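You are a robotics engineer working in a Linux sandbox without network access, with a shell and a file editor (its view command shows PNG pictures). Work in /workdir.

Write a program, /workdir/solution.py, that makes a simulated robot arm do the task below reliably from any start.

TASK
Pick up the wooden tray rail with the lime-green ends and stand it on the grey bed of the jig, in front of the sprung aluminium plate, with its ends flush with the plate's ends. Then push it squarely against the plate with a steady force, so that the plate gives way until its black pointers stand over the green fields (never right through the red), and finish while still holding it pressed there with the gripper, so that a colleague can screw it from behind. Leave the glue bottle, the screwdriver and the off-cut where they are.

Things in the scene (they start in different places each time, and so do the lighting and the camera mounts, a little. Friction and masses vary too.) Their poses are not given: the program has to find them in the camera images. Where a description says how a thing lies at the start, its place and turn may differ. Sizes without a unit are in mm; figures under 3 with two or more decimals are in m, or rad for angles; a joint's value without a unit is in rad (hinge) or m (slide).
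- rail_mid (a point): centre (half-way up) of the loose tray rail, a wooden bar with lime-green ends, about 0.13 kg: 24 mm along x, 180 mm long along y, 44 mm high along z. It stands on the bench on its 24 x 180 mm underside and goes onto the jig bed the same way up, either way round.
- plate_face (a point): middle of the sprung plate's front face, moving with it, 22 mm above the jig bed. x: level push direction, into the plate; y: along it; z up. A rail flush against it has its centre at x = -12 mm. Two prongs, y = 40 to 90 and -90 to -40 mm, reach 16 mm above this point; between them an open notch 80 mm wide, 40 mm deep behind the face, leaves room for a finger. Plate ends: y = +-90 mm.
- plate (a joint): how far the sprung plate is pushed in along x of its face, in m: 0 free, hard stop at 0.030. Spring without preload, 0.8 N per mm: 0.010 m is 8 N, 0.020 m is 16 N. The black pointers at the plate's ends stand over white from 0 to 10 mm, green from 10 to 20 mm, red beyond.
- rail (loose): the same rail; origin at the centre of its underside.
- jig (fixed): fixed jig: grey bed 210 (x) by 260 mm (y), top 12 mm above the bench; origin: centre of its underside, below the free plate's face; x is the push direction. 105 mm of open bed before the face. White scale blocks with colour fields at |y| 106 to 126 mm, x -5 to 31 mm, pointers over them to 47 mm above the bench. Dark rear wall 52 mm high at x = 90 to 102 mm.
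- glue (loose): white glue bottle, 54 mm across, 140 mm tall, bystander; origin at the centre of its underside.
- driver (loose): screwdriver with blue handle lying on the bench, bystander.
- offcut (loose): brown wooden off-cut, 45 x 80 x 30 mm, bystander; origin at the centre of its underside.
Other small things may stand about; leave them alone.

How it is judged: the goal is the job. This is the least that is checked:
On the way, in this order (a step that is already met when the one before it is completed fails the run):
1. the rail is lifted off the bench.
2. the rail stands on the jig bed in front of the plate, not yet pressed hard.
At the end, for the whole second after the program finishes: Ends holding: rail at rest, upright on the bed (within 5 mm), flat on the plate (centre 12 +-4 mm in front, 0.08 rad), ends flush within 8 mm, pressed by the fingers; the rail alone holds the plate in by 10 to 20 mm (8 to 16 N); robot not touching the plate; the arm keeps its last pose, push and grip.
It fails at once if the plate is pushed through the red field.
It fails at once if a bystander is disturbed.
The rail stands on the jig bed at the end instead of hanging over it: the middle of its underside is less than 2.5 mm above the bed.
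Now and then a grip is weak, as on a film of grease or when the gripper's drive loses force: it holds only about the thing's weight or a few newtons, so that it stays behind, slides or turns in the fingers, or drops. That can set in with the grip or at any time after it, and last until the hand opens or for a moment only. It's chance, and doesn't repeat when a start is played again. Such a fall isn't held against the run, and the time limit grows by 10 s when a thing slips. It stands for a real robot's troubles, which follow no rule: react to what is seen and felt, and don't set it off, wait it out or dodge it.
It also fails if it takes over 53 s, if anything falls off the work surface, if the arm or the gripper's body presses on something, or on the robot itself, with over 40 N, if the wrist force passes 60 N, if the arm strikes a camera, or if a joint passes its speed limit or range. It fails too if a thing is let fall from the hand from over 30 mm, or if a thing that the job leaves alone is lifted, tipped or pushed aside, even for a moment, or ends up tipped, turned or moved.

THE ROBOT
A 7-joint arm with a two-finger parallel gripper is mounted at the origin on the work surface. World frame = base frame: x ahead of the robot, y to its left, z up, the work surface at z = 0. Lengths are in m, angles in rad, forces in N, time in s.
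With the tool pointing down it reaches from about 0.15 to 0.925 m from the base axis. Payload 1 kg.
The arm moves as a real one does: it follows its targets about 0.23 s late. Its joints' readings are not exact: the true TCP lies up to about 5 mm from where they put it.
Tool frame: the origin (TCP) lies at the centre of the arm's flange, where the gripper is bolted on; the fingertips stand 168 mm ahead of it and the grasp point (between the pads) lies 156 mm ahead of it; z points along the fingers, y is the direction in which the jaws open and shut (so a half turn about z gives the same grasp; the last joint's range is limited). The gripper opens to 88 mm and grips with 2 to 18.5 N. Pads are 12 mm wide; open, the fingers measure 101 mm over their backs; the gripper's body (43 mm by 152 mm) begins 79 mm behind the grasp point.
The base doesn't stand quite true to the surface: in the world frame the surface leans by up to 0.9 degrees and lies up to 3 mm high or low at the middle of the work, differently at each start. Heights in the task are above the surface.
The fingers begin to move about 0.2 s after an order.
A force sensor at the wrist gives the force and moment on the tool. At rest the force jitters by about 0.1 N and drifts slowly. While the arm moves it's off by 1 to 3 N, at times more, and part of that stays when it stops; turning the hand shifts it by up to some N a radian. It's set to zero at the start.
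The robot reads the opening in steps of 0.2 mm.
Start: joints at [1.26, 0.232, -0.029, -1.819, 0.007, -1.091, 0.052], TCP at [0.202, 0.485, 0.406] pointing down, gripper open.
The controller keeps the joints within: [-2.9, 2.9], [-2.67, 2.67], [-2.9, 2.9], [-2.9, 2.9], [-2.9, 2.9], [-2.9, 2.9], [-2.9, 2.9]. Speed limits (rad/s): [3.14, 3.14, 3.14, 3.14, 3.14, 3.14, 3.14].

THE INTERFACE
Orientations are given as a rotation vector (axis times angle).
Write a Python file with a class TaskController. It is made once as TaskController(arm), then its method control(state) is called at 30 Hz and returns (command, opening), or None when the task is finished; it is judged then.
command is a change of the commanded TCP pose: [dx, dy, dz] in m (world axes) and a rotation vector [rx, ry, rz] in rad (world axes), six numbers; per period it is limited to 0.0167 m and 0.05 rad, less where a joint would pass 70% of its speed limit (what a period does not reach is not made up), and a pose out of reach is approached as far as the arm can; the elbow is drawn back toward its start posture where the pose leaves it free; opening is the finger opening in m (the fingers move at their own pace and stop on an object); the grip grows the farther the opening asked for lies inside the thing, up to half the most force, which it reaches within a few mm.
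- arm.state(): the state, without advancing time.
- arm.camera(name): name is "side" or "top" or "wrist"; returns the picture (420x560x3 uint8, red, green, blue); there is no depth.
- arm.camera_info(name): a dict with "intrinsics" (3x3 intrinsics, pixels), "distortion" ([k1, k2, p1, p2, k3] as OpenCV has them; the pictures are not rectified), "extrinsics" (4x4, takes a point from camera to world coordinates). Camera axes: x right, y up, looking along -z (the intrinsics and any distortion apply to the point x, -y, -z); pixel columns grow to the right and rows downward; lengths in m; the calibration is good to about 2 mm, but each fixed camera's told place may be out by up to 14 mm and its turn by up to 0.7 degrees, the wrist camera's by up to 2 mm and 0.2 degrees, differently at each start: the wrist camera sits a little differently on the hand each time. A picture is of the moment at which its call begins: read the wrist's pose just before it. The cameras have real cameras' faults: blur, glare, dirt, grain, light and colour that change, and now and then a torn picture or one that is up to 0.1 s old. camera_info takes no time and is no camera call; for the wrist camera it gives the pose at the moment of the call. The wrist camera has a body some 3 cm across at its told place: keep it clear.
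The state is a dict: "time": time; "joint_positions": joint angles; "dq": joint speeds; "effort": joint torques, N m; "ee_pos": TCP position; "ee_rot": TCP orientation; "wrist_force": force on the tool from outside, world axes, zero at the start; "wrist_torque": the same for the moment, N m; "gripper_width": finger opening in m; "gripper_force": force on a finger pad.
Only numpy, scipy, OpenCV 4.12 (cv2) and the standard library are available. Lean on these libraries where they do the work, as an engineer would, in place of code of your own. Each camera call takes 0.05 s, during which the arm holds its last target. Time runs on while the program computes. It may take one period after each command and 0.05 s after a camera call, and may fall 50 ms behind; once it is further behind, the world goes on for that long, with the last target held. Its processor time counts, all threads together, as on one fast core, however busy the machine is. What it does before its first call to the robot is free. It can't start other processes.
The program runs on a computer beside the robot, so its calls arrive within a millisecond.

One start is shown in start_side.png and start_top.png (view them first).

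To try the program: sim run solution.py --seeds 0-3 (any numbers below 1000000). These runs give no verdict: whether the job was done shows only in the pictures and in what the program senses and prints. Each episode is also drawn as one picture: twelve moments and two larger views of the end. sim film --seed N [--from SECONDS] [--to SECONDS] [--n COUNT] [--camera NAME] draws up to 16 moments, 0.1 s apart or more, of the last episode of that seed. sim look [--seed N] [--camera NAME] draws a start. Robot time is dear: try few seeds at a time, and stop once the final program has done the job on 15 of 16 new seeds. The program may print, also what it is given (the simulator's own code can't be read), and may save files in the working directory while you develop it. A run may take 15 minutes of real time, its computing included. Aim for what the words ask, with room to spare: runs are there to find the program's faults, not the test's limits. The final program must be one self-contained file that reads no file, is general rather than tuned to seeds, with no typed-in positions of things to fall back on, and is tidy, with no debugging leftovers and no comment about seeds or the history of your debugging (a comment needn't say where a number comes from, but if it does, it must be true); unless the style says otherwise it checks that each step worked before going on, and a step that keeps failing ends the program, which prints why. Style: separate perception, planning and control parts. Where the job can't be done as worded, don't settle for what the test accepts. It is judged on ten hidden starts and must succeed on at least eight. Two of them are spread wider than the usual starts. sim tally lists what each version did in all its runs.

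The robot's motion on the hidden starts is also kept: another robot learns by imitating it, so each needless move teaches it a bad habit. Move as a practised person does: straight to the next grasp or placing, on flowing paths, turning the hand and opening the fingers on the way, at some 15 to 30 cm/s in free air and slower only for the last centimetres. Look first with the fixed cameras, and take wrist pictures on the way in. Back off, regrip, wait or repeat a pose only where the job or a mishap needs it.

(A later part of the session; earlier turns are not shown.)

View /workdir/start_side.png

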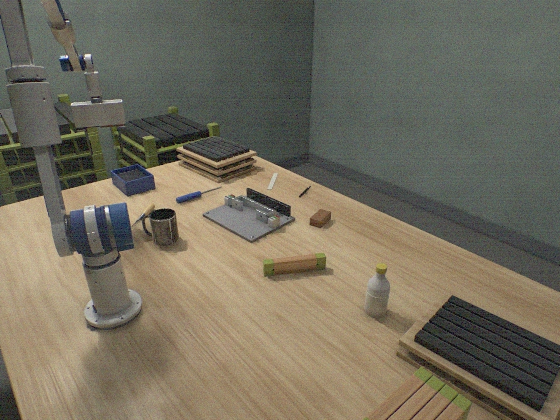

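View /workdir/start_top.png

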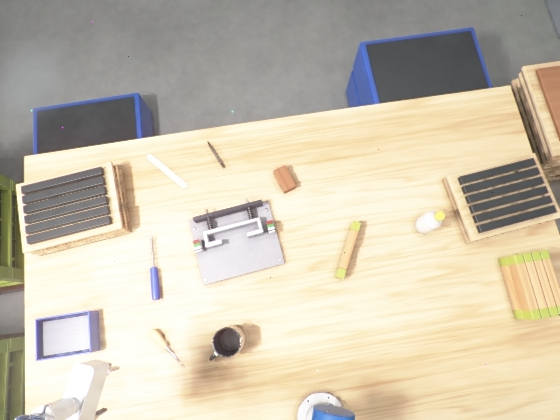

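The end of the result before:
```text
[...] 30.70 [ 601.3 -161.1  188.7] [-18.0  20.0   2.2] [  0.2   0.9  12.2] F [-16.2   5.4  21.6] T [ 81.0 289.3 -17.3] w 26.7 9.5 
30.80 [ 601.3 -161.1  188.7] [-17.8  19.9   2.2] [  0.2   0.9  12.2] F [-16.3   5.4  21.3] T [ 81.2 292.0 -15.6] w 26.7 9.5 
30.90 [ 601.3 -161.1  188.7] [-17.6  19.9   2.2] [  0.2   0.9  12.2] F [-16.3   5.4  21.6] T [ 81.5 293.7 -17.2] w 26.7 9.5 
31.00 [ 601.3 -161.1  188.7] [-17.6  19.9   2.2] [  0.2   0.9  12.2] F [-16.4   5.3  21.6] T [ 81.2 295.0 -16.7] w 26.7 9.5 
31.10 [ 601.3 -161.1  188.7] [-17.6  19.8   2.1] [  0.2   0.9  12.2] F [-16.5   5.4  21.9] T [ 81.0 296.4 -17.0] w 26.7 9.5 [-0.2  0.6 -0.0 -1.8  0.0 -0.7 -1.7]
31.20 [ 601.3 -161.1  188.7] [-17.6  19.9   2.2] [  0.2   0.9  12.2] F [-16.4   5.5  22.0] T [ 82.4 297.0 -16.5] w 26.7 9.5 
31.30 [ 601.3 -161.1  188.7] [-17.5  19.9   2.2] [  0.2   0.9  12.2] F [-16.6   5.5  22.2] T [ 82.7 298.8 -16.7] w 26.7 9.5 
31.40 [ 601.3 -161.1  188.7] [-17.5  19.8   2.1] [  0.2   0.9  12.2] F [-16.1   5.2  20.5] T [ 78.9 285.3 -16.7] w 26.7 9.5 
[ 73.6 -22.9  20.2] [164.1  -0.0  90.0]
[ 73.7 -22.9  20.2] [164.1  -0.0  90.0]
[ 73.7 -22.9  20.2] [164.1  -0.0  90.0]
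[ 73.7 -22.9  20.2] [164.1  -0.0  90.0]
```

```bash
cd /workdir; cat > dev/g.py <<'E'
import pickle,numpy as np,cv2
from scipy.optimize import least_squares
l,p=pickle.load(open('data/explore.pkl','rb'))
def proj(i,P):
    E=i['extrinsics'];c=(P-E[:3,3])@E[:3,:3]*[1,-1,-1]
    return cv2.projectPoints(c.reshape(-1,3),np.zeros(3),np.zeros(3),i['intrinsics'],i['distortion'])[0].reshape(P.shape[:-1]+(2,))
def W(q,P):
    c,s=np.cos(q[3]),np.sin(q[3]);return P@np.array([[c,s,0],[-s,c,0],[0,0,1]])+q[:3]
obs=[(0,(-.105,.13,.012),(197,49)),(0,(.105,.13,.012),(455,53)),(1,(-.105,.13,.012),(159,25)),(1,(.105,.13,.012),(538,31)),(2,(-.105,.13,.012),(125,287)),(2,(-.105,-.13,.012),(453,371)),(3,(-.105,.13,.012),(120,143)),(3,(-.105,-.13,.012),(458,242))]
r=least_squares(lambda q:np.concatenate([proj(p[k][3],W(q,np.array([P])))[0]-u for k,P,u in obs]),[.58,-.15,0,-.3]);q=r.x;print(q,r.fun.round(1))
out=[]
for k,z in((0,.05),(1,.05),(2,.05),(0,.043),(1,.043),(2,.043)):
    X,Y=np.meshgrid(np.arange(-20,120,.25),np.arange(140,-0,-.25))
    uv=proj(p[k][3],W(q,np.dstack([X/1e3,Y/1e3,X*0+z]))).astype('f4')
    im=cv2.remap(p[k][4],uv,None,1)[...,::-1].copy()
    im[::40,::2]=(255,0,0);im[::2,::40]=(255,0,0);im[:,80]=(0,0,255);im[200]=(0,0,255);out.append(im)
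cv2.imwrite('m0.png',np.vstack([np.hstack(out[:3]),np.hstack(out[3:])]))
out=[]
for k in (4,7,9):
    X,Y=np.meshgrid(np.arange(-50,50,.25),np.arange(110,-110,-.25))
    uv=proj(p[k][3],W(np.array([.523,.313,0,np.radians(21)]),np.dstack([X/1e3,Y/1e3,X*0+.044]))).astype('f4')
    im=cv2.remap(p[k][4],uv,None,1)[...,::-1].copy()
    im[::40,::2]=(255,0,0);im[::2,::40]=(255,0,0);out.append(im)
cv2.imwrite('m1.png',np.hstack(out))
# lag model
t=np.array([x[0]['time'] for x in l]);z=np.array([x[0]['ee_pos'][2] for x in l]);c=np.array([x[1][2] for x in l])
E
python3 dev/g.py; (for s in $(seq 24 71); do p=$(sim look --seed $s --camera top | awk '{print $2}'); mv $p looks/top_$s.png; done; for s in $(seq 0 23); do p=$(sim look --seed $s --camera wrist | awk '{print $2}'); mv $p looks/wrist_$s.png;p=$(sim look --seed $s --camera side | awk '{print $2}'); mv $p looks/side_$s.png; done); python3 -c "
import cv2,numpy as np
im=[cv2.resize(cv2.imread(f'looks/wrist_{i}.png'),None,fx=.6,fy=.6) for i in range(24)]
cv2.imwrite('m2.png',np.vstack([np.hstack(im[i*4:i*4+4]) for i in range(6)]))"
```

View /workdir/m0.png

View /workdir/m1.png

View /workdir/m2.png

```text
[ 5.77808773e-01 -1.54798942e-01  3.42467593e-04 -3.01826712e-01] [ 0.1  0.4  0.3  0.1  0.7 -0.4 -0.3 -1.1  0.9 -1.6  0.7  0.4 -0.3  1.2
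 -0.1  1.3]
```

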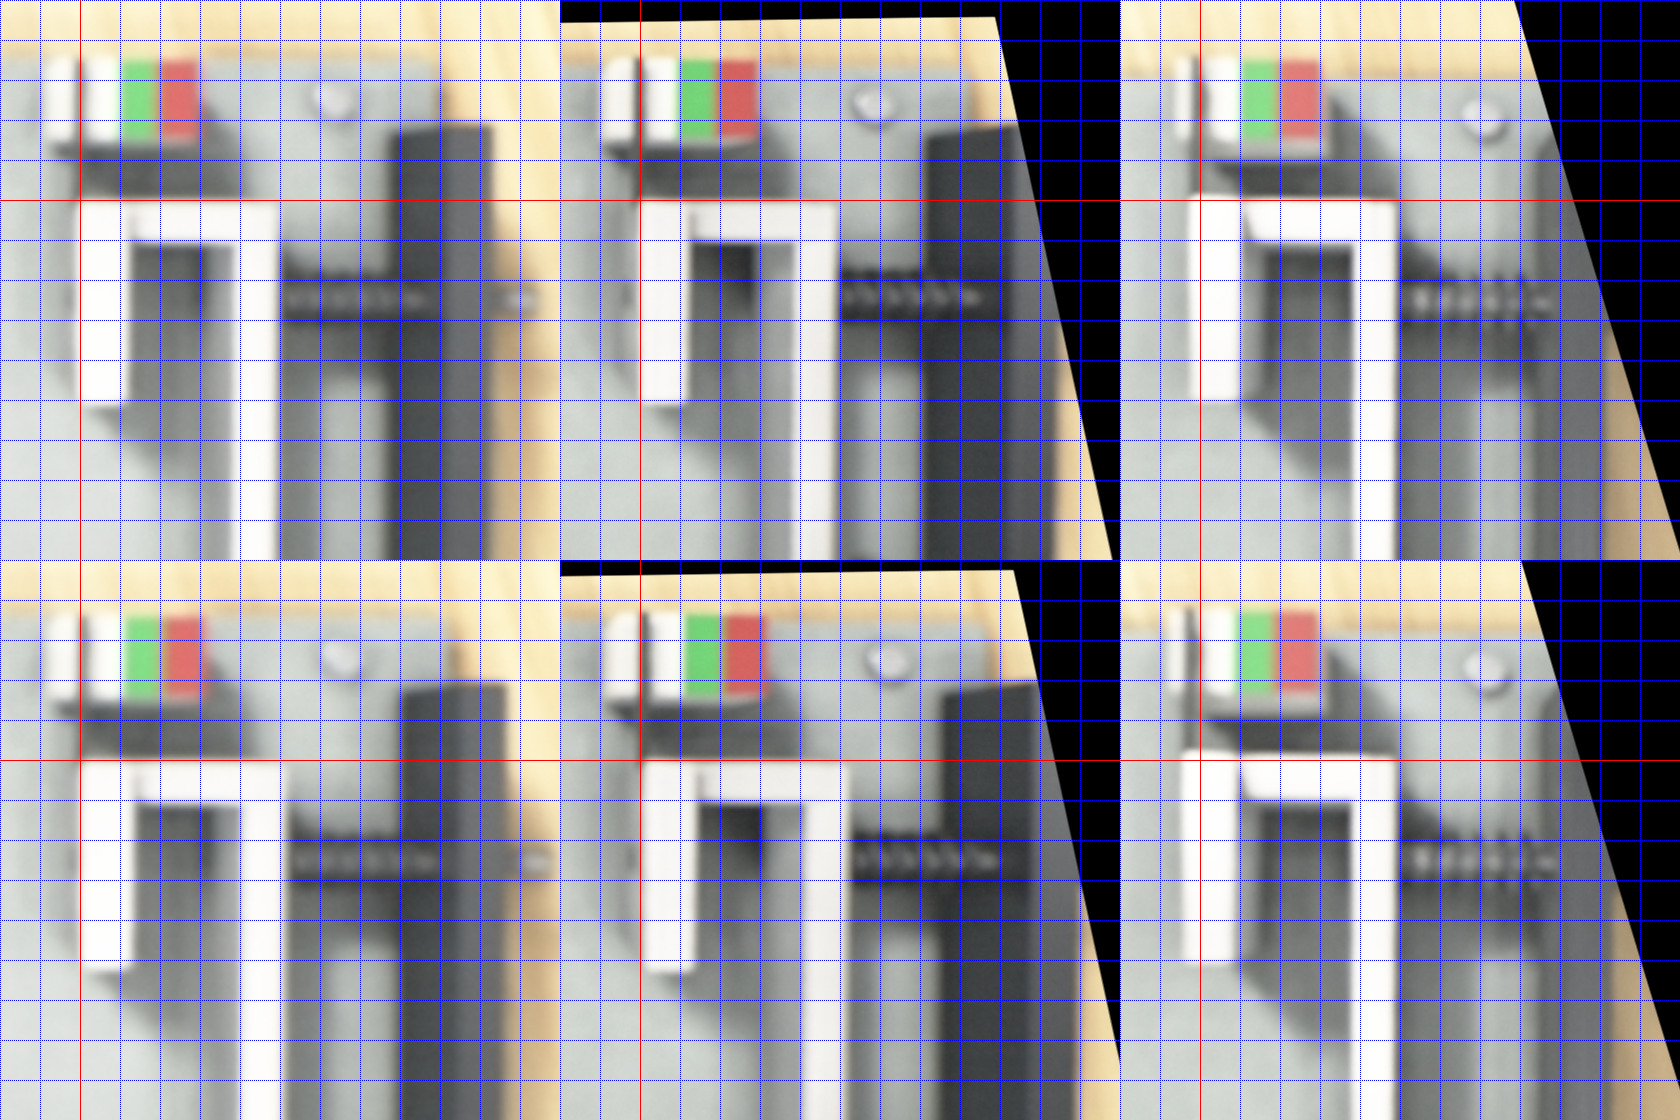

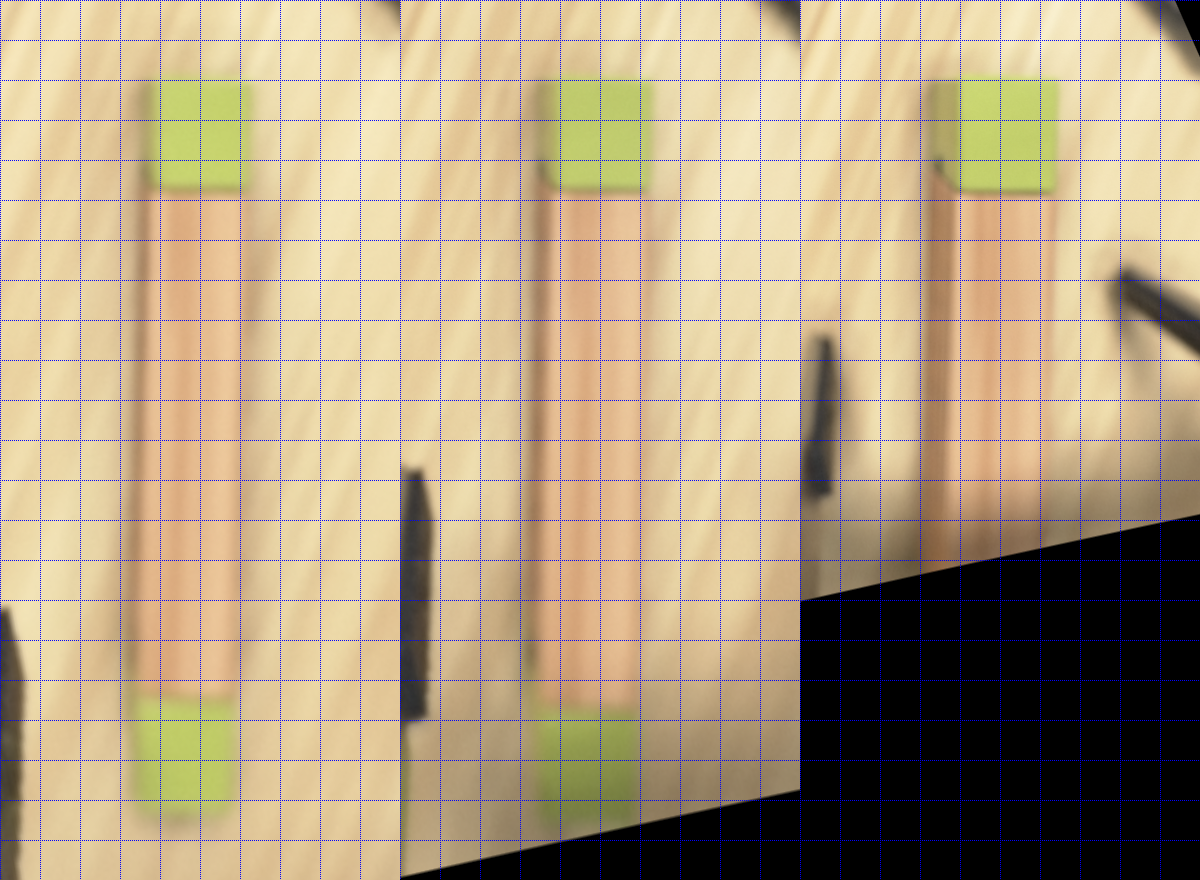

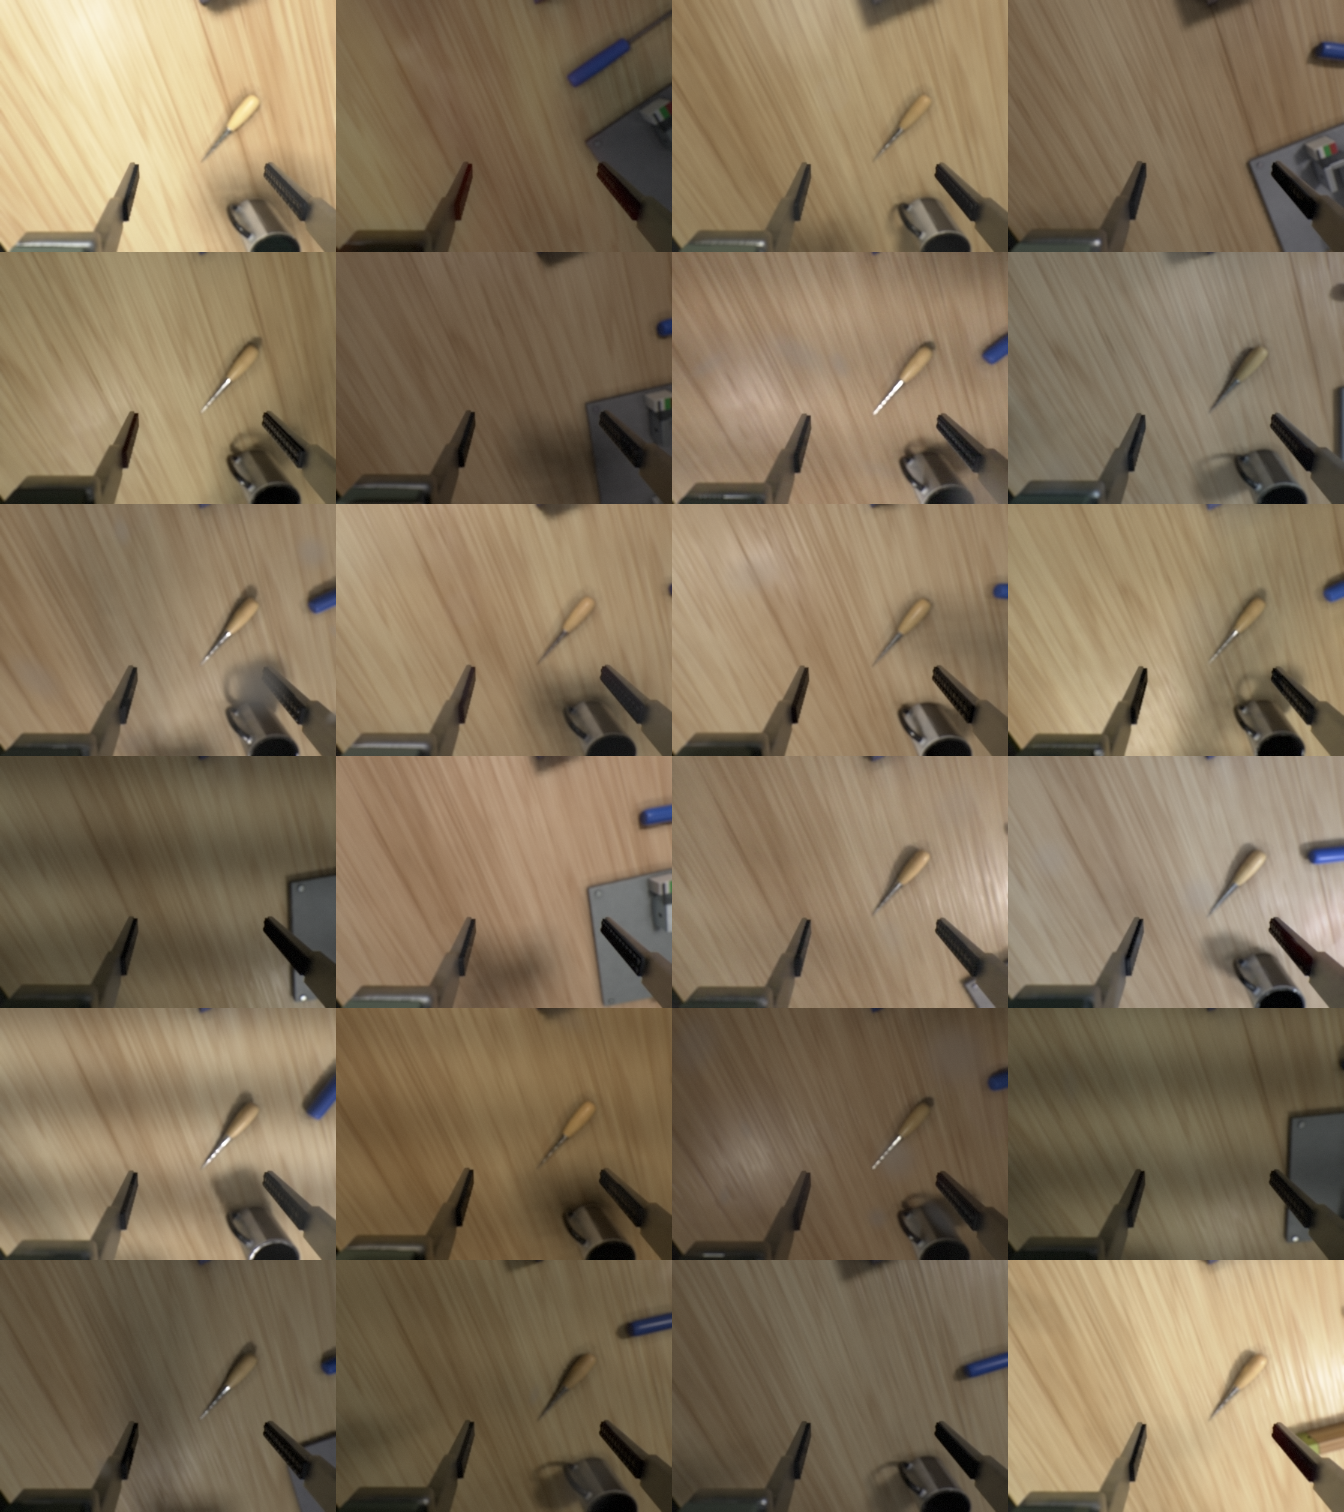

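```bash
cd /workdir; cat > dev/part1.py <<'E'
"""Stand the tray rail on the jig's bed and hold it pressed against the sprung plate.

Perception fits edge models of the rail and the jig to the pictures, planning lays
overlapping smooth strokes, and control runs the steps and checks each of them.
Poses are 4x4 matrices; units are m, rad, N and s.
"""
from collections import deque, namedtuple
from itertools import combinations, product

import cv2
import numpy as np
from scipy.spatial.transform import Rotation

cv2.setNumThreads(1)

RAIL_WIDTH, RAIL_LENGTH, RAIL_HEIGHT = 0.024, 0.180, 0.044
CAP_SPACING = 0.152         # between the centres of the lime ends
BED_HEIGHT = 0.012
SPRING_RATE = 800.0
GRASP_REACH = 0.156         # from the TCP to the grasp point
REACH = (0.15, 0.925)
PERIOD = 1 / 30
ARM_LAG = 0.23


def make_pose(position, rotvec=(0, 0, 0)):
    pose = np.eye(4)
    pose[:3, :3] = Rotation.from_rotvec(rotvec).as_matrix()
    pose[:3, 3] = position
    return pose


def level_pose(x, y, z, yaw):
    return make_pose((x, y, z), (0, 0, yaw))


def yaw_of(pose):
    """Turn about the vertical, taken from the pose's y axis."""
    return np.arctan2(-pose[0, 1], pose[1, 1])


def apply(pose, points):
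    return np.asarray(points) @ pose[:3, :3].T + pose[:3, 3]


def wrap(angle, period=2 * np.pi):
    return (angle + period / 2) % period - period / 2


# ======================================================================== perception

# Pictures are turned into log-colour channels (brightness, warmth, greenness), in
# which the step across an edge hardly depends on exposure or white balance.
CHANNELS = np.float32([[0.33, 0.34, 0.33], [1, 0, -1], [-0.8, 1, -0.2]])

# Channel weights that make the step into a part of this colour about 1 or more.
LIME = (0, 0, 8)
GREEN = (0, 0, 5)
RED = (0, 0, -5)
GREY = (-1, -5, 0)
BRIGHT = (4, 0, 0)
DARK = (-3, 0, 0)

Fit = namedtuple("Fit", "pose variance score count")


def box_mm(x, y, z):
    """Lower and upper corner, in m, of a box whose extents are given in mm."""
    return np.sort(np.array([x, y, z]) / 1000, axis=1).T


def corners(box):
    return np.array(list(product(*box.T)))


class EdgeModel:
    """Points along the edges of coloured boxes, each given as (box, colour, faces shown)."""

    FACES = {"+x": (0, 1), "-x": (0, 0), "+y": (1, 1), "-y": (1, 0), "+z": (2, 1), "-z": (2, 0)}

    def __init__(self, parts, spacing):
        self.boxes = np.array([box for box, _, _ in parts])
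        rows = []
        for box, colour, shown in parts:
            for pair in combinations(self.FACES, 2):
                (a, side_a), (b, side_b) = (self.FACES[name] for name in pair)
                coloured = [name in shown for name in pair]
                if a == b or not any(coloured):
                    continue
                along = 3 - a - b
                normals = [np.eye(3)[a] * (2 * side_a - 1), np.eye(3)[b] * (2 * side_b - 1)]
                count = int(np.clip(np.ptp(box[:, along]) / spacing, 2, 20))
                for place in np.linspace(*box[:, along], count + 2)[1:-1]:
                    point = np.empty(3)
                    point[[a, b, along]] = box[side_a, a], box[side_b, b], place
                    rows.append((point, np.eye(3)[along], normals, coloured, colour))
        self.points, self.tangents, self.normals, self.coloured, self.colours = map(np.array, zip(*rows))

    def outline(self, view, pose):
        """Unhidden outline points (model frame), their inward directions in the picture, their colours."""
        rays = apply(np.linalg.inv(pose), view.position) - self.points
        facing = (np.einsum("nfk,nk->nf", self.normals, rays) > 0) & self.coloured
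        keep = np.flatnonzero(facing[:, 0] != facing[:, 1])
        slabs = (self.boxes - self.points[keep, None, None]) / (rays[keep, None, None] + 1e-12)
        enter, leave = slabs.min(axis=2).max(axis=2), slabs.max(axis=2).min(axis=2)
        keep = keep[~(leave > np.maximum(enter, 0) + 1e-3).any(axis=1)]

        points = self.points[keep]
        into_face = -self.normals[keep, facing[keep, 0].astype(int)]
        here, ahead, inside = view.project(
            apply(pose, [points, points + 1e-3 * self.tangents[keep], points + 1e-3 * into_face]))
        inward = (ahead - here)[:, ::-1] * (1, -1)
        inward *= np.sign(np.sum(inward * (inside - here), axis=1, keepdims=True))
        inward /= np.linalg.norm(inward, axis=1, keepdims=True) + 1e-12
        return points, inward, self.colours[keep].astype(np.float32)


def rail_parts():
    """The rail about its centre."""
    return [(box_mm((-12, 12), (62, 90), (-22, 22)), LIME, "+x-x+y+z-z"),
            (box_mm((-12, 12), (-90, -62), (-22, 22)), LIME, "+x-x-y+z-z"),
            (box_mm((-12, 12), (-62, 62), (-22, 22)), None, "")]


def plate_parts():
    """The free plate in the jig's frame: back bar, prongs and side bars."""
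    parts = [(box_mm((40, 50), (-90, 90), (14, 44)), BRIGHT, "+z")]
    for side in (-1, 1):
        parts += [(box_mm((0, 12), (40 * side, 90 * side), (14, 50)), BRIGHT, "+z"),
                  (box_mm((12, 50), (80 * side, 90 * side), (14, 44)), BRIGHT, "+z")]
    return parts


def base_parts():
    """What is fixed on the jig: bed, rear wall and scale blocks."""
    parts = [(box_mm((-105, 105), (-130, 130), (0, 12)), GREY, "+x-x+y-y+z"),
             (box_mm((90, 102), (-110, 110), (12, 52)), DARK, "+x-x+y-y+z")]
    for side in (-1, 1):
        span = (106 * side, 126 * side)
        parts += [(box_mm((-5, 10), span, (12, 44)), None, ""),
                  (box_mm((10, 20), span, (12, 44)), GREEN, "+z"),
                  (box_mm((20, 31), span, (12, 44)), RED, "+z")]
    return parts


RAIL = EdgeModel(rail_parts(), spacing=0.004)
JIG = EdgeModel(base_parts() + plate_parts(), spacing=0.005)
PLATE = EdgeModel(plate_parts(), spacing=0.004)
RAIL_BOX = box_mm((-12, 12), (-90, 90), (-22, 22))
JIG_BOX = box_mm((-105, 125), (-130, 130), (0, 52))


class Camera:
    """Takes undistorted pictures with one of the robot's cameras."""

    def __init__(self, arm, name):
        self.arm, self.name = arm, name
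        info = arm.camera_info(name)
        self.intrinsics = np.array(info["intrinsics"], float)
        self.maps = cv2.initUndistortRectifyMap(
            self.intrinsics, np.array(info["distortion"], float), None, self.intrinsics, (560, 420), cv2.CV_16SC2)

    def look(self):
        extrinsics = np.array(self.arm.camera_info(self.name)["extrinsics"], float)
        picture = self.arm.camera(self.name)
        picture = cv2.remap(picture, *self.maps, cv2.INTER_LINEAR, borderMode=cv2.BORDER_REPLICATE)
        return View(picture, self.intrinsics, extrinsics)


class View:
    """One picture in log-colour channels, with its projection and a mask of what is in sight."""

    def __init__(self, picture, intrinsics, extrinsics):
        logarithm = np.log(np.arange(256) + 2 + 0.1 * picture[::8, ::8].mean()).astype(np.float32)
        self.channels = cv2.GaussianBlur(cv2.transform(cv2.LUT(picture, logarithm), CHANNELS), (5, 5), 1.0)
        self.position = extrinsics[:3, 3]
        self.focal = intrinsics[0, 0]
        self.matrix = intrinsics @ np.diag([1, -1, -1]) @ np.linalg.inv(extrinsics)[:3]
        self.mask = np.zeros(picture.shape[:2], np.uint8)
        self.mask[3:-3, 3:-3] = 1

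    def project(self, points):
        rays = apply(self.matrix, points)
        return rays[..., :2] / np.maximum(rays[..., 2:], 0.01)

    def on_plane(self, pixels, height):
        rays = np.c_[pixels, np.ones(len(pixels))] @ np.linalg.inv(self.matrix[:, :3]).T
        return self.position + rays * (height - self.position[2]) / np.minimum(rays[:, 2:], -1e-3)

    def pixels_per_metre(self, point):
        return self.focal / np.linalg.norm(point - self.position)

    def hide(self, points):
        """Mask out the convex body that these points span."""
        cv2.fillConvexPoly(self.mask, cv2.convexHull(self.project(points).astype(np.int32)), 0)

    def sample(self, pixels):
        """Channels at a 2-D array of pixels, and whether each pixel is in sight."""
        pixels = pixels.astype(np.float32)
        return (cv2.remap(self.channels, pixels, None, cv2.INTER_LINEAR, borderMode=cv2.BORDER_REPLICATE),
                cv2.remap(self.mask, pixels, None, cv2.INTER_NEAREST) > 0)

    def edge_steps(self, pixels, inward, colours, gap):
        """Colour step across the edge for each outline point (rows) at each trial place (columns)."""
        inner, inner_seen = self.sample(pixels + gap * inward[:, None])
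        outer, outer_seen = self.sample(pixels - gap * inward[:, None])
        seen = inner_seen & outer_seen
        return ((inner - outer) @ colours[:, :, None])[..., 0] * seen, seen


def hide_hand(view, tool, opening):
    view.hide(apply(tool, corners(box_mm((-24, 17), (-80, 80), (60, 100)))))
    for side in (-1, 1):
        pad = 500 * opening - 1
        tip = box_mm((-8, 8), (side * pad, side * (pad + 9)), (169, 170))
        root = box_mm((-12, 12), (side * pad, side * (pad + 22)), (95, 96))
        view.hide(apply(tool, np.vstack([corners(tip), corners(root)])))


def hide_rail(view, rail):
    view.hide(apply(rail, corners(RAIL_BOX + [[-0.002], [0.002]])))


def search(view, model, pose, span, turns=(0,)):
    """The pose with the best-matching outline among level shifts of up to `span` and the given turns."""
    step = 0.004
    ticks = np.arange(-span, span + step / 2, step)
    shifts = np.array(list(product(ticks, ticks, [0])))
    gap = max(1.5, 0.8 * step * view.pixels_per_metre(pose[:3, 3]))
    best, best_total = pose, 0
    for turn in turns:
        turned = level_pose(*pose[:3, 3], turn) @ make_pose(-pose[:3, 3]) @ pose
        points, inward, colours = (part[::2] for part in model.outline(view, turned))
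        steps, _ = view.edge_steps(view.project(apply(turned, points)[:, None] + shifts), inward, colours, gap)
        totals = np.tanh(steps).sum(axis=0)
        if totals.max() > best_total:
            best, best_total = make_pose(shifts[totals.argmax()]) @ turned, totals.max()
    return best


def refine(view, model, start, freedom, spans=(0.006, 0.004, 0.002, 0.002)):
    """Draw the model's outline onto the picture's edges by robust Gauss-Newton steps.

    `freedom` holds the prior's standard deviations along and about the model's own axes.
    """
    pose, change = start, np.zeros(6)
    prior = np.diag(1 / np.square(freedom))
    scale = view.pixels_per_metre(start[:3, 3])
    gap = np.clip(0.0015 * scale, 1.5, 3.0)
    for span in spans:
        points, inward, colours = model.outline(view, pose)
        pixels = view.project(apply(pose, points))
        reach = max(2.5, span * scale)
        offsets = np.linspace(-reach, reach, 25)
        steps, seen = view.edge_steps(pixels[:, None] + offsets[:, None] * inward[:, None], inward, colours, gap)
        seen = seen.all(axis=1)
        peak = steps.max(axis=1)
        crest = np.maximum(steps - 0.8 * peak[:, None], 1e-9)
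        miss = crest @ offsets / crest.sum(axis=1)
        weight = seen * np.tanh(np.maximum(peak, 0)) ** 2 / (1 + (2 * miss / reach) ** 4) / 4

        motions = [np.broadcast_to(axis, points.shape) for axis in np.eye(3)]
        motions += [np.cross(axis, points) for axis in np.eye(3)]
        moved = view.project(apply(pose, points + 1e-5 * np.array(motions)))
        jacobian = np.sum((moved - pixels) * inward, axis=2) / 1e-5
        covariance = np.linalg.inv(jacobian * weight @ jacobian.T + prior)
        change += covariance @ (jacobian @ (weight * miss) - prior @ change)
        pose = start @ make_pose(change[:3], change[3:])
    matches = np.sort(np.tanh(steps[seen, len(offsets) // 2]))
    score = np.average(matches, weights=np.linspace(1, 0.2, len(matches))) if len(matches) else 0.0
    return Fit(pose, np.diag(covariance), score, len(matches))


def peaks(response, radius, count):
    """Rows and columns of the strongest positive local maxima."""
    highest = cv2.dilate(response, np.ones((2 * radius + 1,) * 2, np.uint8))
    places = np.argwhere((response == highest) & (response > 0))
    return places[np.argsort(-response[tuple(places.T)])[:count]]


def within_reach(points):
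    distance = np.linalg.norm(points[..., :2], axis=-1)
    return (distance > REACH[0]) & (distance < REACH[1])


def bench_grid(cell, height):
    """World points of a level grid over the arm's reach; rows run along x."""
    x, y = np.meshgrid(np.arange(-0.1, 1.0, cell), np.arange(-0.95, 0.95, cell), indexing="ij")
    return np.dstack([x, y, np.full_like(x, height)])


def guess_rails(view):
    """Upright poses for pairs of lime spots that lie a rail's length apart, the likeliest first."""
    grid = bench_grid(0.005, 0.75 * RAIL_HEIGHT)
    channels, seen = view.sample(view.project(grid))
    green = np.where(seen, channels[..., 2], np.median(channels[seen, 2]))
    spots = (cv2.GaussianBlur(green, None, 1.6) - cv2.GaussianBlur(green, None, 5)) * (seen & within_reach(grid))
    ends = [grid[row, column] for row, column in peaks(spots, 4, 24)]
    poses = []
    for index, a in enumerate(ends):
        for b in ends[:index]:
            if abs(np.linalg.norm(a - b) - CAP_SPACING) < 0.022:
                poses.append(level_pose(*(a + b)[:2] / 2, RAIL_HEIGHT / 2, np.arctan2(b[0] - a[0], a[1] - b[1])))
    return poses[:10]


def guess_jigs(view):
    """Poses, either way round, of bed-sized patches that are greyer and darker than their surroundings."""
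    cell, half = 0.008, 25
    grid = bench_grid(cell, BED_HEIGHT)
    channels, seen = view.sample(view.project(grid))
    grey = channels @ np.float32([-3, -4, 0])
    grey = np.pad(np.tanh(grey - np.median(grey[seen])), half, mode="edge")
    x, y = np.mgrid[-half:half + 1, -half:half + 1] * cell
    yaws = np.arange(0, np.pi, np.pi / 24)
    responses = []
    for yaw in yaws:
        outside = np.maximum(abs(x * np.cos(yaw) + y * np.sin(yaw)) - 0.105,
                             abs(y * np.cos(yaw) - x * np.sin(yaw)) - 0.130)
        rim, surround = (outside < 0) & (outside > -0.03), (outside > 0) & (outside < 0.025)
        template = np.float32(rim / rim.sum() - surround / surround.sum())
        responses.append(cv2.matchTemplate(grey, template, cv2.TM_CCORR))
    responses = np.array(responses)
    return [level_pose(*grid[row, column, :2], 0, yaws[responses[:, row, column].argmax()] - flip)
            for row, column in peaks(responses.max(axis=0) * (seen & within_reach(grid)), 10, 3)
            for flip in (0, np.pi)]


def best_fit(fits, least_score, least_count):
    fits = [fit for fit in fits if fit.score >= least_score and fit.count >= least_count]
    return max(fits, key=lambda fit: fit.score, default=None)


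ON_BENCH = (0.02, 0.02, 0.008, 0.008, 0.008, 0.1)


def find_rail(view):
    """The upright rail anywhere in a fixed camera's picture, or None."""
    return best_fit([refine(view, RAIL, pose, ON_BENCH) for pose in guess_rails(view)], 0.0, 30)


def find_jig(view):
    """The jig anywhere in a fixed camera's picture, or None."""
    return best_fit([refine(view, JIG, search(view, JIG, pose, 0.012, (-0.05, 0, 0.05)), ON_BENCH)
                     for pose in guess_jigs(view)], 0.0, 150)
E
cat > dev/t1.py <<'E'
import sys,pickle,time; sys.path.insert(0,'dev')
from part1 import *
def draw(im,v,m,pose,c):
    for u in v.project(apply(pose,m.outline(v,pose)[0])): cv2.circle(im,tuple(int(round(k)) for k in u),0,c,-1)
if __name__=='__main__':
  cam=sys.argv[1];N=int(sys.argv[2])
  i=pickle.load(open('data/probe1.pkl','rb'))[cam][0];out=[]
  for s in range(N):
    im=cv2.undistort(cv2.imread(f'looks/{cam}_{s}.png'),i['intrinsics'],i['distortion'])
    t=time.time();v=View(im[...,::-1].copy(),i['intrinsics'],i['extrinsics']);t1=time.time()
    r=sorted([refine(v,RAIL,p,ON_BENCH) for p in guess_rails(v)],key=lambda f:-f.score);t2=time.time()
    j=sorted([refine(v,JIG,search(v,JIG,p,.012,(-.05,0,.05)),ON_BENCH) for p in guess_jigs(v)],key=lambda f:-f.score);t3=time.time()
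    print(s,[round(float(f.score),2) for f in r[:3]],r and r[0].pose[:2,3].round(2),[round(float(f.score),2) for f in j[:3]],j[0].pose[:2,3].round(2),round(yaw_of(j[0].pose),2),j[0].count,'%.3f %.3f %.3f'%(t1-t,t2-t1,t3-t2))
    if r: draw(im,v,RAIL,r[0].pose,(255,0,0))
    draw(im,v,JIG,j[0].pose,(0,0,255));out.append(im[140:350,130:450])
  cv2.imwrite(f'm_{cam}.png',np.vstack([np.hstack(out[k*6:k*6+6]) for k in range(N//6)]))
E
export OPENBLAS_NUM_THREADS=1; python3 dev/t1.py top 72; python3 dev/t1.py side 24
```

```text
0 [0.45, 0.43, 0.27] [0.53 0.32] [0.76, 0.13, 0.04] [ 0.58 -0.15] -0.3 288 0.006 0.041 0.113
1 [0.49, 0.39, 0.25] [ 0.58 -0.15] [0.64, 0.13, 0.03] [0.43 0.27] 0.28 287 0.004 0.036 0.113
2 [0.54, 0.52, 0.28] [0.63 0.18] [0.75, 0.09, 0.08] [ 0.44 -0.29] -0.18 287 0.004 0.036 0.106
3 [0.59, 0.46, 0.36] [ 0.52 -0.22] [0.67, 0.1, 0.09] [0.41 0.2 ] -0.0 288 0.003 0.037 0.122
4 [0.49, 0.34, 0.26] [0.55 0.15] [0.71, 0.14, 0.1] [ 0.49 -0.25] -0.37 287 0.003 0.040 0.137
5 [0.6, 0.42, 0.26] [ 0.5  -0.08] [0.65, 0.1, 0.04] [0.37 0.2 ] -0.06 288 0.004 0.041 0.129
6 [0.61, 0.32, 0.29] [0.57 0.09] [0.64, 0.1, 0.04] [ 0.43 -0.19] -0.12 288 0.003 0.047 0.129
7 [0.54, 0.33, 0.32] [ 0.52 -0.07] [0.72, 0.1, 0.06] [0.54 0.18] -0.3 287 0.004 0.036 0.111
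8 [0.66, 0.26, 0.25] [0.53 0.14] [0.7, 0.12, 0.08] [ 0.51 -0.13] 0.24 287 0.003 0.035 0.109
9 [0.41, 0.33, 0.19] [ 0.29 -0.63] [0.62, 0.25, 0.12] [0.64 0.09] 0.18 292 0.003 0.037 0.109
10 [0.56, 0.51, 0.46] [0.51 0.11] [0.73, 0.13, 0.05] [ 0.54 -0.14] -0.27 288 0.003 0.035 0.104
11 [0.37, 0.13, 0.1] [0.52 0.27] [0.47, 0.08, 0.04] [ 0.56 -0.22] -0.37 287 0.003 0.033 0.121
12 [0.56, 0.29, 0.21] [ 0.55 -0.07] [0.72, 0.09, 0.02] [0.44 0.22] -0.15 288 0.003 0.039 0.116
13 [0.65, 0.47, 0.38] [ 0.45 -0.14] [0.6, 0.07, 0.05] [0.4  0.24] -0.16 288 0.003 0.038 0.132
14 [0.53, 0.28, 0.25] [ 0.45 -0.26] [0.62, 0.1, 0.05] [0.48 0.07] 0.16 288 0.004 0.038 0.123
15 [0.59, 0.37, 0.28] [0.62 0.1 ] [0.53, 0.21, 0.13] [ 0.58 -0.28] -0.35 287 0.003 0.037 0.126
16 [0.54, 0.31, 0.23] [ 0.48 -0.12] [0.73, 0.2, 0.09] [0.59 0.15] -0.22 287 0.003 0.042 0.120
17 [0.53, 0.44, 0.3] [0.49 0.08] [0.73, 0.09, 0.05] [ 0.63 -0.26] -0.13 287 0.003 0.029 0.106
18 [0.23, 0.23, 0.19] [ 0.44 -0.2 ] [0.65, 0.14, 0.13] [0.62 0.17] -0.31 287 0.003 0.035 0.106
19 [0.58, 0.26, 0.26] [ 0.51 -0.04] [0.71, 0.12, 0.09] [0.43 0.26] -0.27 288 0.003 0.041 0.121
20 [0.49, 0.43, 0.36] [ 0.47 -0.07] [0.71, 0.1, 0.03] [0.45 0.13] -0.02 285 0.003 0.039 0.100
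21 [0.53, 0.26, 0.18] [0.49 0.26] [0.7, 0.13, 0.08] [ 0.56 -0.24] -0.11 287 0.003 0.042 0.133
22 [0.47, 0.34, 0.23] [ 0.48 -0.12] [0.69, 0.13, 0.06] [0.61 0.19] 0.0 287 0.003 0.037 0.116
23 [0.48, 0.45, 0.39] [0.46 0.27] [0.6, 0.12, 0.05] [ 0.59 -0.11] -0.29 288 0.004 0.033 0.105
24 [0.58, 0.47, 0.44] [ 0.56 -0.15] [0.77, 0.13, 0.06] [0.53 0.14] -0.04 287 0.004 0.037 0.101
25 [0.58, 0.28, 0.25] [0.54 0.18] [0.62, 0.09, 0.01] [ 0.47 -0.23] -0.08 287 0.002 0.030 0.102
26 [0.6, 0.48, 0.41] [0.49 0.22] [0.7, 0.11, 0.1] [ 0.55 -0.26] 0.07 287 0.004 0.039 0.110
27 [0.6, 0.45, 0.45] [ 0.47 -0.11] [0.7, 0.1, 0.04] [0.48 0.16] -0.16 288 0.002 0.044 0.108
28 [0.44, 0.37, 0.36] [0.55 0.14] [0.73, 0.11, 0.05] [ 0.64 -0.07] -0.4 288 0.003 0.041 0.129
29 [0.51, 0.26, 0.25] [0.63 0.15] [0.72, 0.1, 0.06] [ 0.39 -0.23] -0.28 288 0.003 0.029 0.114
30 [0.51, 0.32, 0.14] [0.46 0.29] [0.71, 0.08, 0.06] [ 0.42 -0.22] 0.02 288 0.003 0.039 0.130
31 [0.45, 0.33, 0.31] [ 0.59 -0.27] [0.73, 0.14, 0.07] [0.56 0.24] 0.05 287 0.003 0.039 0.128
32 [0.6, 0.36, 0.33] [ 0.44 -0.22] [0.71, 0.12, 0.04] [0.59 0.08] -0.12 288 0.003 0.041 0.109
33 [0.6, 0.35, 0.24] [ 0.5  -0.26] [0.06, 0.05, 0.04] [0.49 0.2 ] 1.36 288 0.002 0.036 0.131
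34 [0.63, 0.25, 0.24] [0.41 0.26] [0.66, 0.09, 0.06] [ 0.51 -0.17] 0.1 287 0.003 0.041 0.112
35 [0.54, 0.34, 0.23] [ 0.45 -0.07] [0.72, 0.13, 0.03] [0.41 0.2 ] 0.22 288 0.003 0.035 0.112
36 [0.54, 0.25, 0.22] [0.51 0.16] [0.65, 0.05, 0.04] [ 0.43 -0.2 ] 0.07 288 0.003 0.037 0.110
37 [0.49, 0.41, 0.22] [ 0.42 -0.24] [0.71, 0.31, 0.17] [0.59 0.05] 0.12 292 0.003 0.028 0.114
38 [0.54, 0.32, 0.21] [0.61 0.14] [0.65, 0.09, 0.03] [ 0.5  -0.26] 0.03 287 0.003 0.038 0.123
39 [0.38, 0.37, 0.31] [ 0.31 -0.64] [0.61, 0.08, 0.05] [0.46 0.15] -0.08 288 0.003 0.037 0.115
40 [0.6, 0.45, 0.44] [ 0.51 -0.22] [0.71, 0.11, 0.07] [0.57 0.12] -0.31 287 0.004 0.039 0.124
41 [0.32, 0.24, 0.21] [0.68 0.12] [0.66, 0.12, 0.08] [ 0.67 -0.24] 0.16 287 0.003 0.035 0.123
42 [0.56, 0.38, 0.29] [0.42 0.18] [0.65, 0.08, 0.05] [ 0.5  -0.14] 0.21 288 0.003 0.036 0.123
43 [0.57, 0.44, 0.28] [0.43 0.07] [0.72, 0.13, 0.12] [ 0.44 -0.24] 0.16 288 0.004 0.038 0.125
44 [0.43, 0.16, 0.15] [0.44 0.29] [0.65, 0.1, 0.09] [ 0.54 -0.13] 0.31 287 0.004 0.036 0.103
45 [0.38, 0.3, 0.2] [0.53 0.14] [0.67, 0.14, 0.12] [ 0.42 -0.27] 0.11 288 0.003 0.036 0.113
46 [0.62, 0.44, 0.32] [0.59 0.19] [0.7, 0.13, 0.1] [ 0.64 -0.17] 0.05 287 0.003 0.044 0.127
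47 [0.36, 0.31, 0.29] [ 0.29 -0.65] [0.71, 0.14, 0.05] [ 0.61 -0.17] -0.24 287 0.004 0.042 0.138
48 [0.53, 0.43, 0.39] [0.65 0.08] [0.73, 0.1, 0.07] [ 0.49 -0.23] 0.0 287 0.003 0.045 0.133
49 [0.54, 0.32, 0.2] [0.58 0.22] [0.77, 0.1, 0.08] [ 0.57 -0.25] -0.03 287 0.003 0.039 0.118
50 [0.58, 0.21, 0.18] [0.48 0.25] [0.22, 0.11, 0.05] [ 0.54 -0.72] 0.06 212 0.003 0.028 0.106
51 [0.61, 0.49, 0.35] [ 0.48 -0.2 ] [0.7, 0.12, 0.05] [0.56 0.11] -0.17 287 0.003 0.037 0.108
52 [0.52, 0.38, 0.18] [ 0.46 -0.11] [0.75, 0.1, 0.1] [0.54 0.14] -0.22 287 0.003 0.031 0.113
53 [0.56, 0.36, 0.32] [ 0.58 -0.16] [0.75, 0.14, 0.05] [0.63 0.16] 0.25 288 0.004 0.036 0.123
54 [0.51, 0.46, 0.35] [ 0.55 -0.07] [0.58, 0.08, 0.06] [0.5 0.2] 0.02 287 0.003 0.042 0.136
55 [0.53, 0.47, 0.44] [ 0.58 -0.14] [0.65, 0.09, 0.07] [0.51 0.24] -0.21 288 0.003 0.039 0.116
56 [0.34, 0.26, 0.22] [ 0.29 -0.63] [0.69, 0.12, 0.08] [ 0.64 -0.12] 0.13 287 0.003 0.036 0.112
57 [0.59, 0.38, 0.28] [0.57 0.07] [0.72, 0.1, 0.04] [ 0.49 -0.28] -0.16 287 0.003 0.034 0.111
58 [0.54, 0.27, 0.24] [ 0.53 -0.26] [0.71, 0.1, 0.06] [0.45 0.13] -0.36 288 0.003 0.036 0.115
59 [0.45, 0.34, 0.11] [ 0.64 -0.19] [0.66, 0.1, 0.05] [0.52 0.14] -0.01 287 0.004 0.033 0.108
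60 [0.5, 0.31, 0.29] [ 0.62 -0.09] [0.74, 0.13, 0.08] [0.58 0.19] 0.24 288 0.003 0.036 0.114
61 [0.45, 0.38, 0.24] [ 0.51 -0.11] [0.66, 0.08, 0.05] [0.43 0.25] 0.1 288 0.003 0.035 0.107
62 [0.56, 0.51, 0.42] [ 0.56 -0.13] [0.7, 0.11, 0.05] [0.48 0.25] -0.15 288 0.003 0.036 0.114
63 [0.55, 0.49, 0.43] [ 0.65 -0.17] [0.71, 0.09, 0.05] [0.58 0.25] -0.01 287 0.003 0.040 0.112
64 [0.5, 0.22, 0.21] [ 0.64 -0.3 ] [0.67, 0.15, 0.12] [0.65 0.03] -0.15 288 0.003 0.039 0.123
65 [0.58, 0.37, 0.21] [ 0.48 -0.11] [0.8, 0.25, 0.15] [0.69 0.08] -0.24 287 0.003 0.034 0.105
66 [0.55, 0.36, 0.25] [ 0.66 -0.16] [0.71, 0.13, 0.12] [0.48 0.16] -0.02 287 0.003 0.038 0.123
67 [0.51, 0.45, 0.41] [ 0.58 -0.28] [0.74, 0.13, 0.07] [0.54 0.13] -0.13 287 0.003 0.037 0.119
68 [0.66, 0.23, 0.17] [0.47 0.1 ] [0.7, 0.16, 0.12] [ 0.4  -0.25] -0.05 288 0.003 0.035 0.136
69 [0.54, 0.32, 0.31] [0.49 0.17] [0.75, 0.11, 0.11] [ 0.55 -0.1 ] 0.1 287 0.003 0.045 0.139
70 [0.56, 0.29, 0.28] [0.64 0.09] [0.56, 0.25, 0.1] [ 0.42 -0.17] 0.24 288 0.003 0.034 0.114
71 [0.47, 0.43, 0.36] [ 0.27 -0.65] [0.77, 0.11, 0.06] [ 0.51 -0.21] 0.06 287 0.003 0.029 0.100
0 [0.64, 0.17, 0.14] [0.51 0.32] [0.18, 0.04, -0.0] [ 0.57 -0.67] -3.05 293 0.006 0.043 0.125
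1 [0.61, 0.22, 0.17] [ 0.57 -0.16] [0.2, -0.01, -0.02] [0.42 0.26] 0.28 262 0.004 0.036 0.122
2 [0.59, 0.33, 0.18] [0.62 0.2 ] [0.23, 0.01, -0.03] [ 0.58 -0.66] -3.05 302 0.003 0.041 0.116
3 [0.28, 0.24, 0.18] [0.12 0.38] [0.02, -0.02, -0.05] [0.11 0.42] -1.81 303 0.003 0.036 0.108
4 [0.2, 0.13, 0.08] [0.11 0.26] [0.17, 0.07, 0.05] [ 0.56 -0.67] -3.08 296 0.003 0.036 0.118
5 [0.54, 0.17, 0.14] [ 0.46 -0.1 ] [0.2, 0.05, 0.01] [ 0.6  -0.68] -3.01 267 0.003 0.042 0.126
6 [0.64, 0.2, 0.16] [0.56 0.07] [0.12, 0.09, 0.03] [ 0.56 -0.68] -3.08 290 0.003 0.037 0.117
7 [0.47, 0.23, 0.22] [ 0.55 -0.06] [0.17, 0.07, -0.01] [ 0.62 -0.67] -3.03 275 0.005 0.036 0.109
8 [0.69, 0.3, 0.22] [0.51 0.1 ] [0.27, 0.14, 0.13] [ 0.48 -0.15] 0.15 266 0.003 0.039 0.124
9 [0.64, 0.22, 0.2] [ 0.63 -0.15] [0.29, 0.15, 0.03] [0.62 0.08] 0.13 261 0.003 0.035 0.106
10 [0.62, 0.23, 0.06] [0.46 0.1 ] [0.15, -0.01, -0.03] [ 0.54 -0.68] -3.09 292 0.003 0.032 0.122
11 [0.64, 0.15, 0.14] [0.53 0.27] [0.14, 0.08, 0.06] [ 0.58 -0.69] -3.09 276 0.003 0.033 0.111
12 [0.42, 0.27, 0.22] [ 0.53 -0.09] [0.21, 0.14, 0.01] [ 0.6  -0.68] -3.02 272 0.003 0.039 0.122
13 [0.38, 0.03, 0.02] [ 0.42 -0.17] [0.53, 0.16, 0.09] [0.36 0.22] -0.15 285 0.003 0.040 0.111
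14 [0.38, 0.21, 0.19] [ 0.42 -0.28] [0.42, 0.18, 0.15] [0.44 0.05] 0.21 264 0.004 0.036 0.118
15 [0.56, 0.28, 0.08] [0.57 0.09] [0.12, 0.02, 0.01] [ 0.56 -0.68] -3.06 293 0.003 0.030 0.106
16 [0.71, 0.26, 0.24] [ 0.52 -0.11] [0.13, 0.1, 0.06] [ 0.6  -0.67] -3.06 288 0.002 0.033 0.112
17 [0.37, 0.24, 0.05] [0.47 0.1 ] [0.45, -0.03, -0.03] [ 0.64 -0.22] -0.07 263 0.003 0.034 0.109
18 [0.63, 0.24, 0.21] [ 0.42 -0.2 ] [0.14, 0.07, -0.01] [ 0.59 -0.66] -3.01 294 0.003 0.040 0.115
19 [0.38, 0.24, 0.23] [ 0.5  -0.09] [0.51, 0.17, 0.11] [0.45 0.23] -0.31 285 0.003 0.034 0.107
20 [0.71, 0.23, 0.18] [ 0.47 -0.1 ] [0.12, 0.07, -0.0] [ 0.62 -0.68] -3.04 268 0.003 0.037 0.116
21 [0.51, 0.22, 0.13] [0.5  0.22] [0.22, 0.03, 0.02] [ 0.58 -0.68] -3.03 279 0.003 0.041 0.117
22 [0.33, 0.21, 0.19] [ 0.47 -0.17] [0.44, 0.22, 0.16] [0.57 0.16] 0.06 264 0.003 0.035 0.112
23 [0.61, 0.25, 0.23] [0.46 0.27] [0.23, 0.1, -0.0] [ 0.6  -0.68] -3.07 270 0.003 0.034 0.107
```

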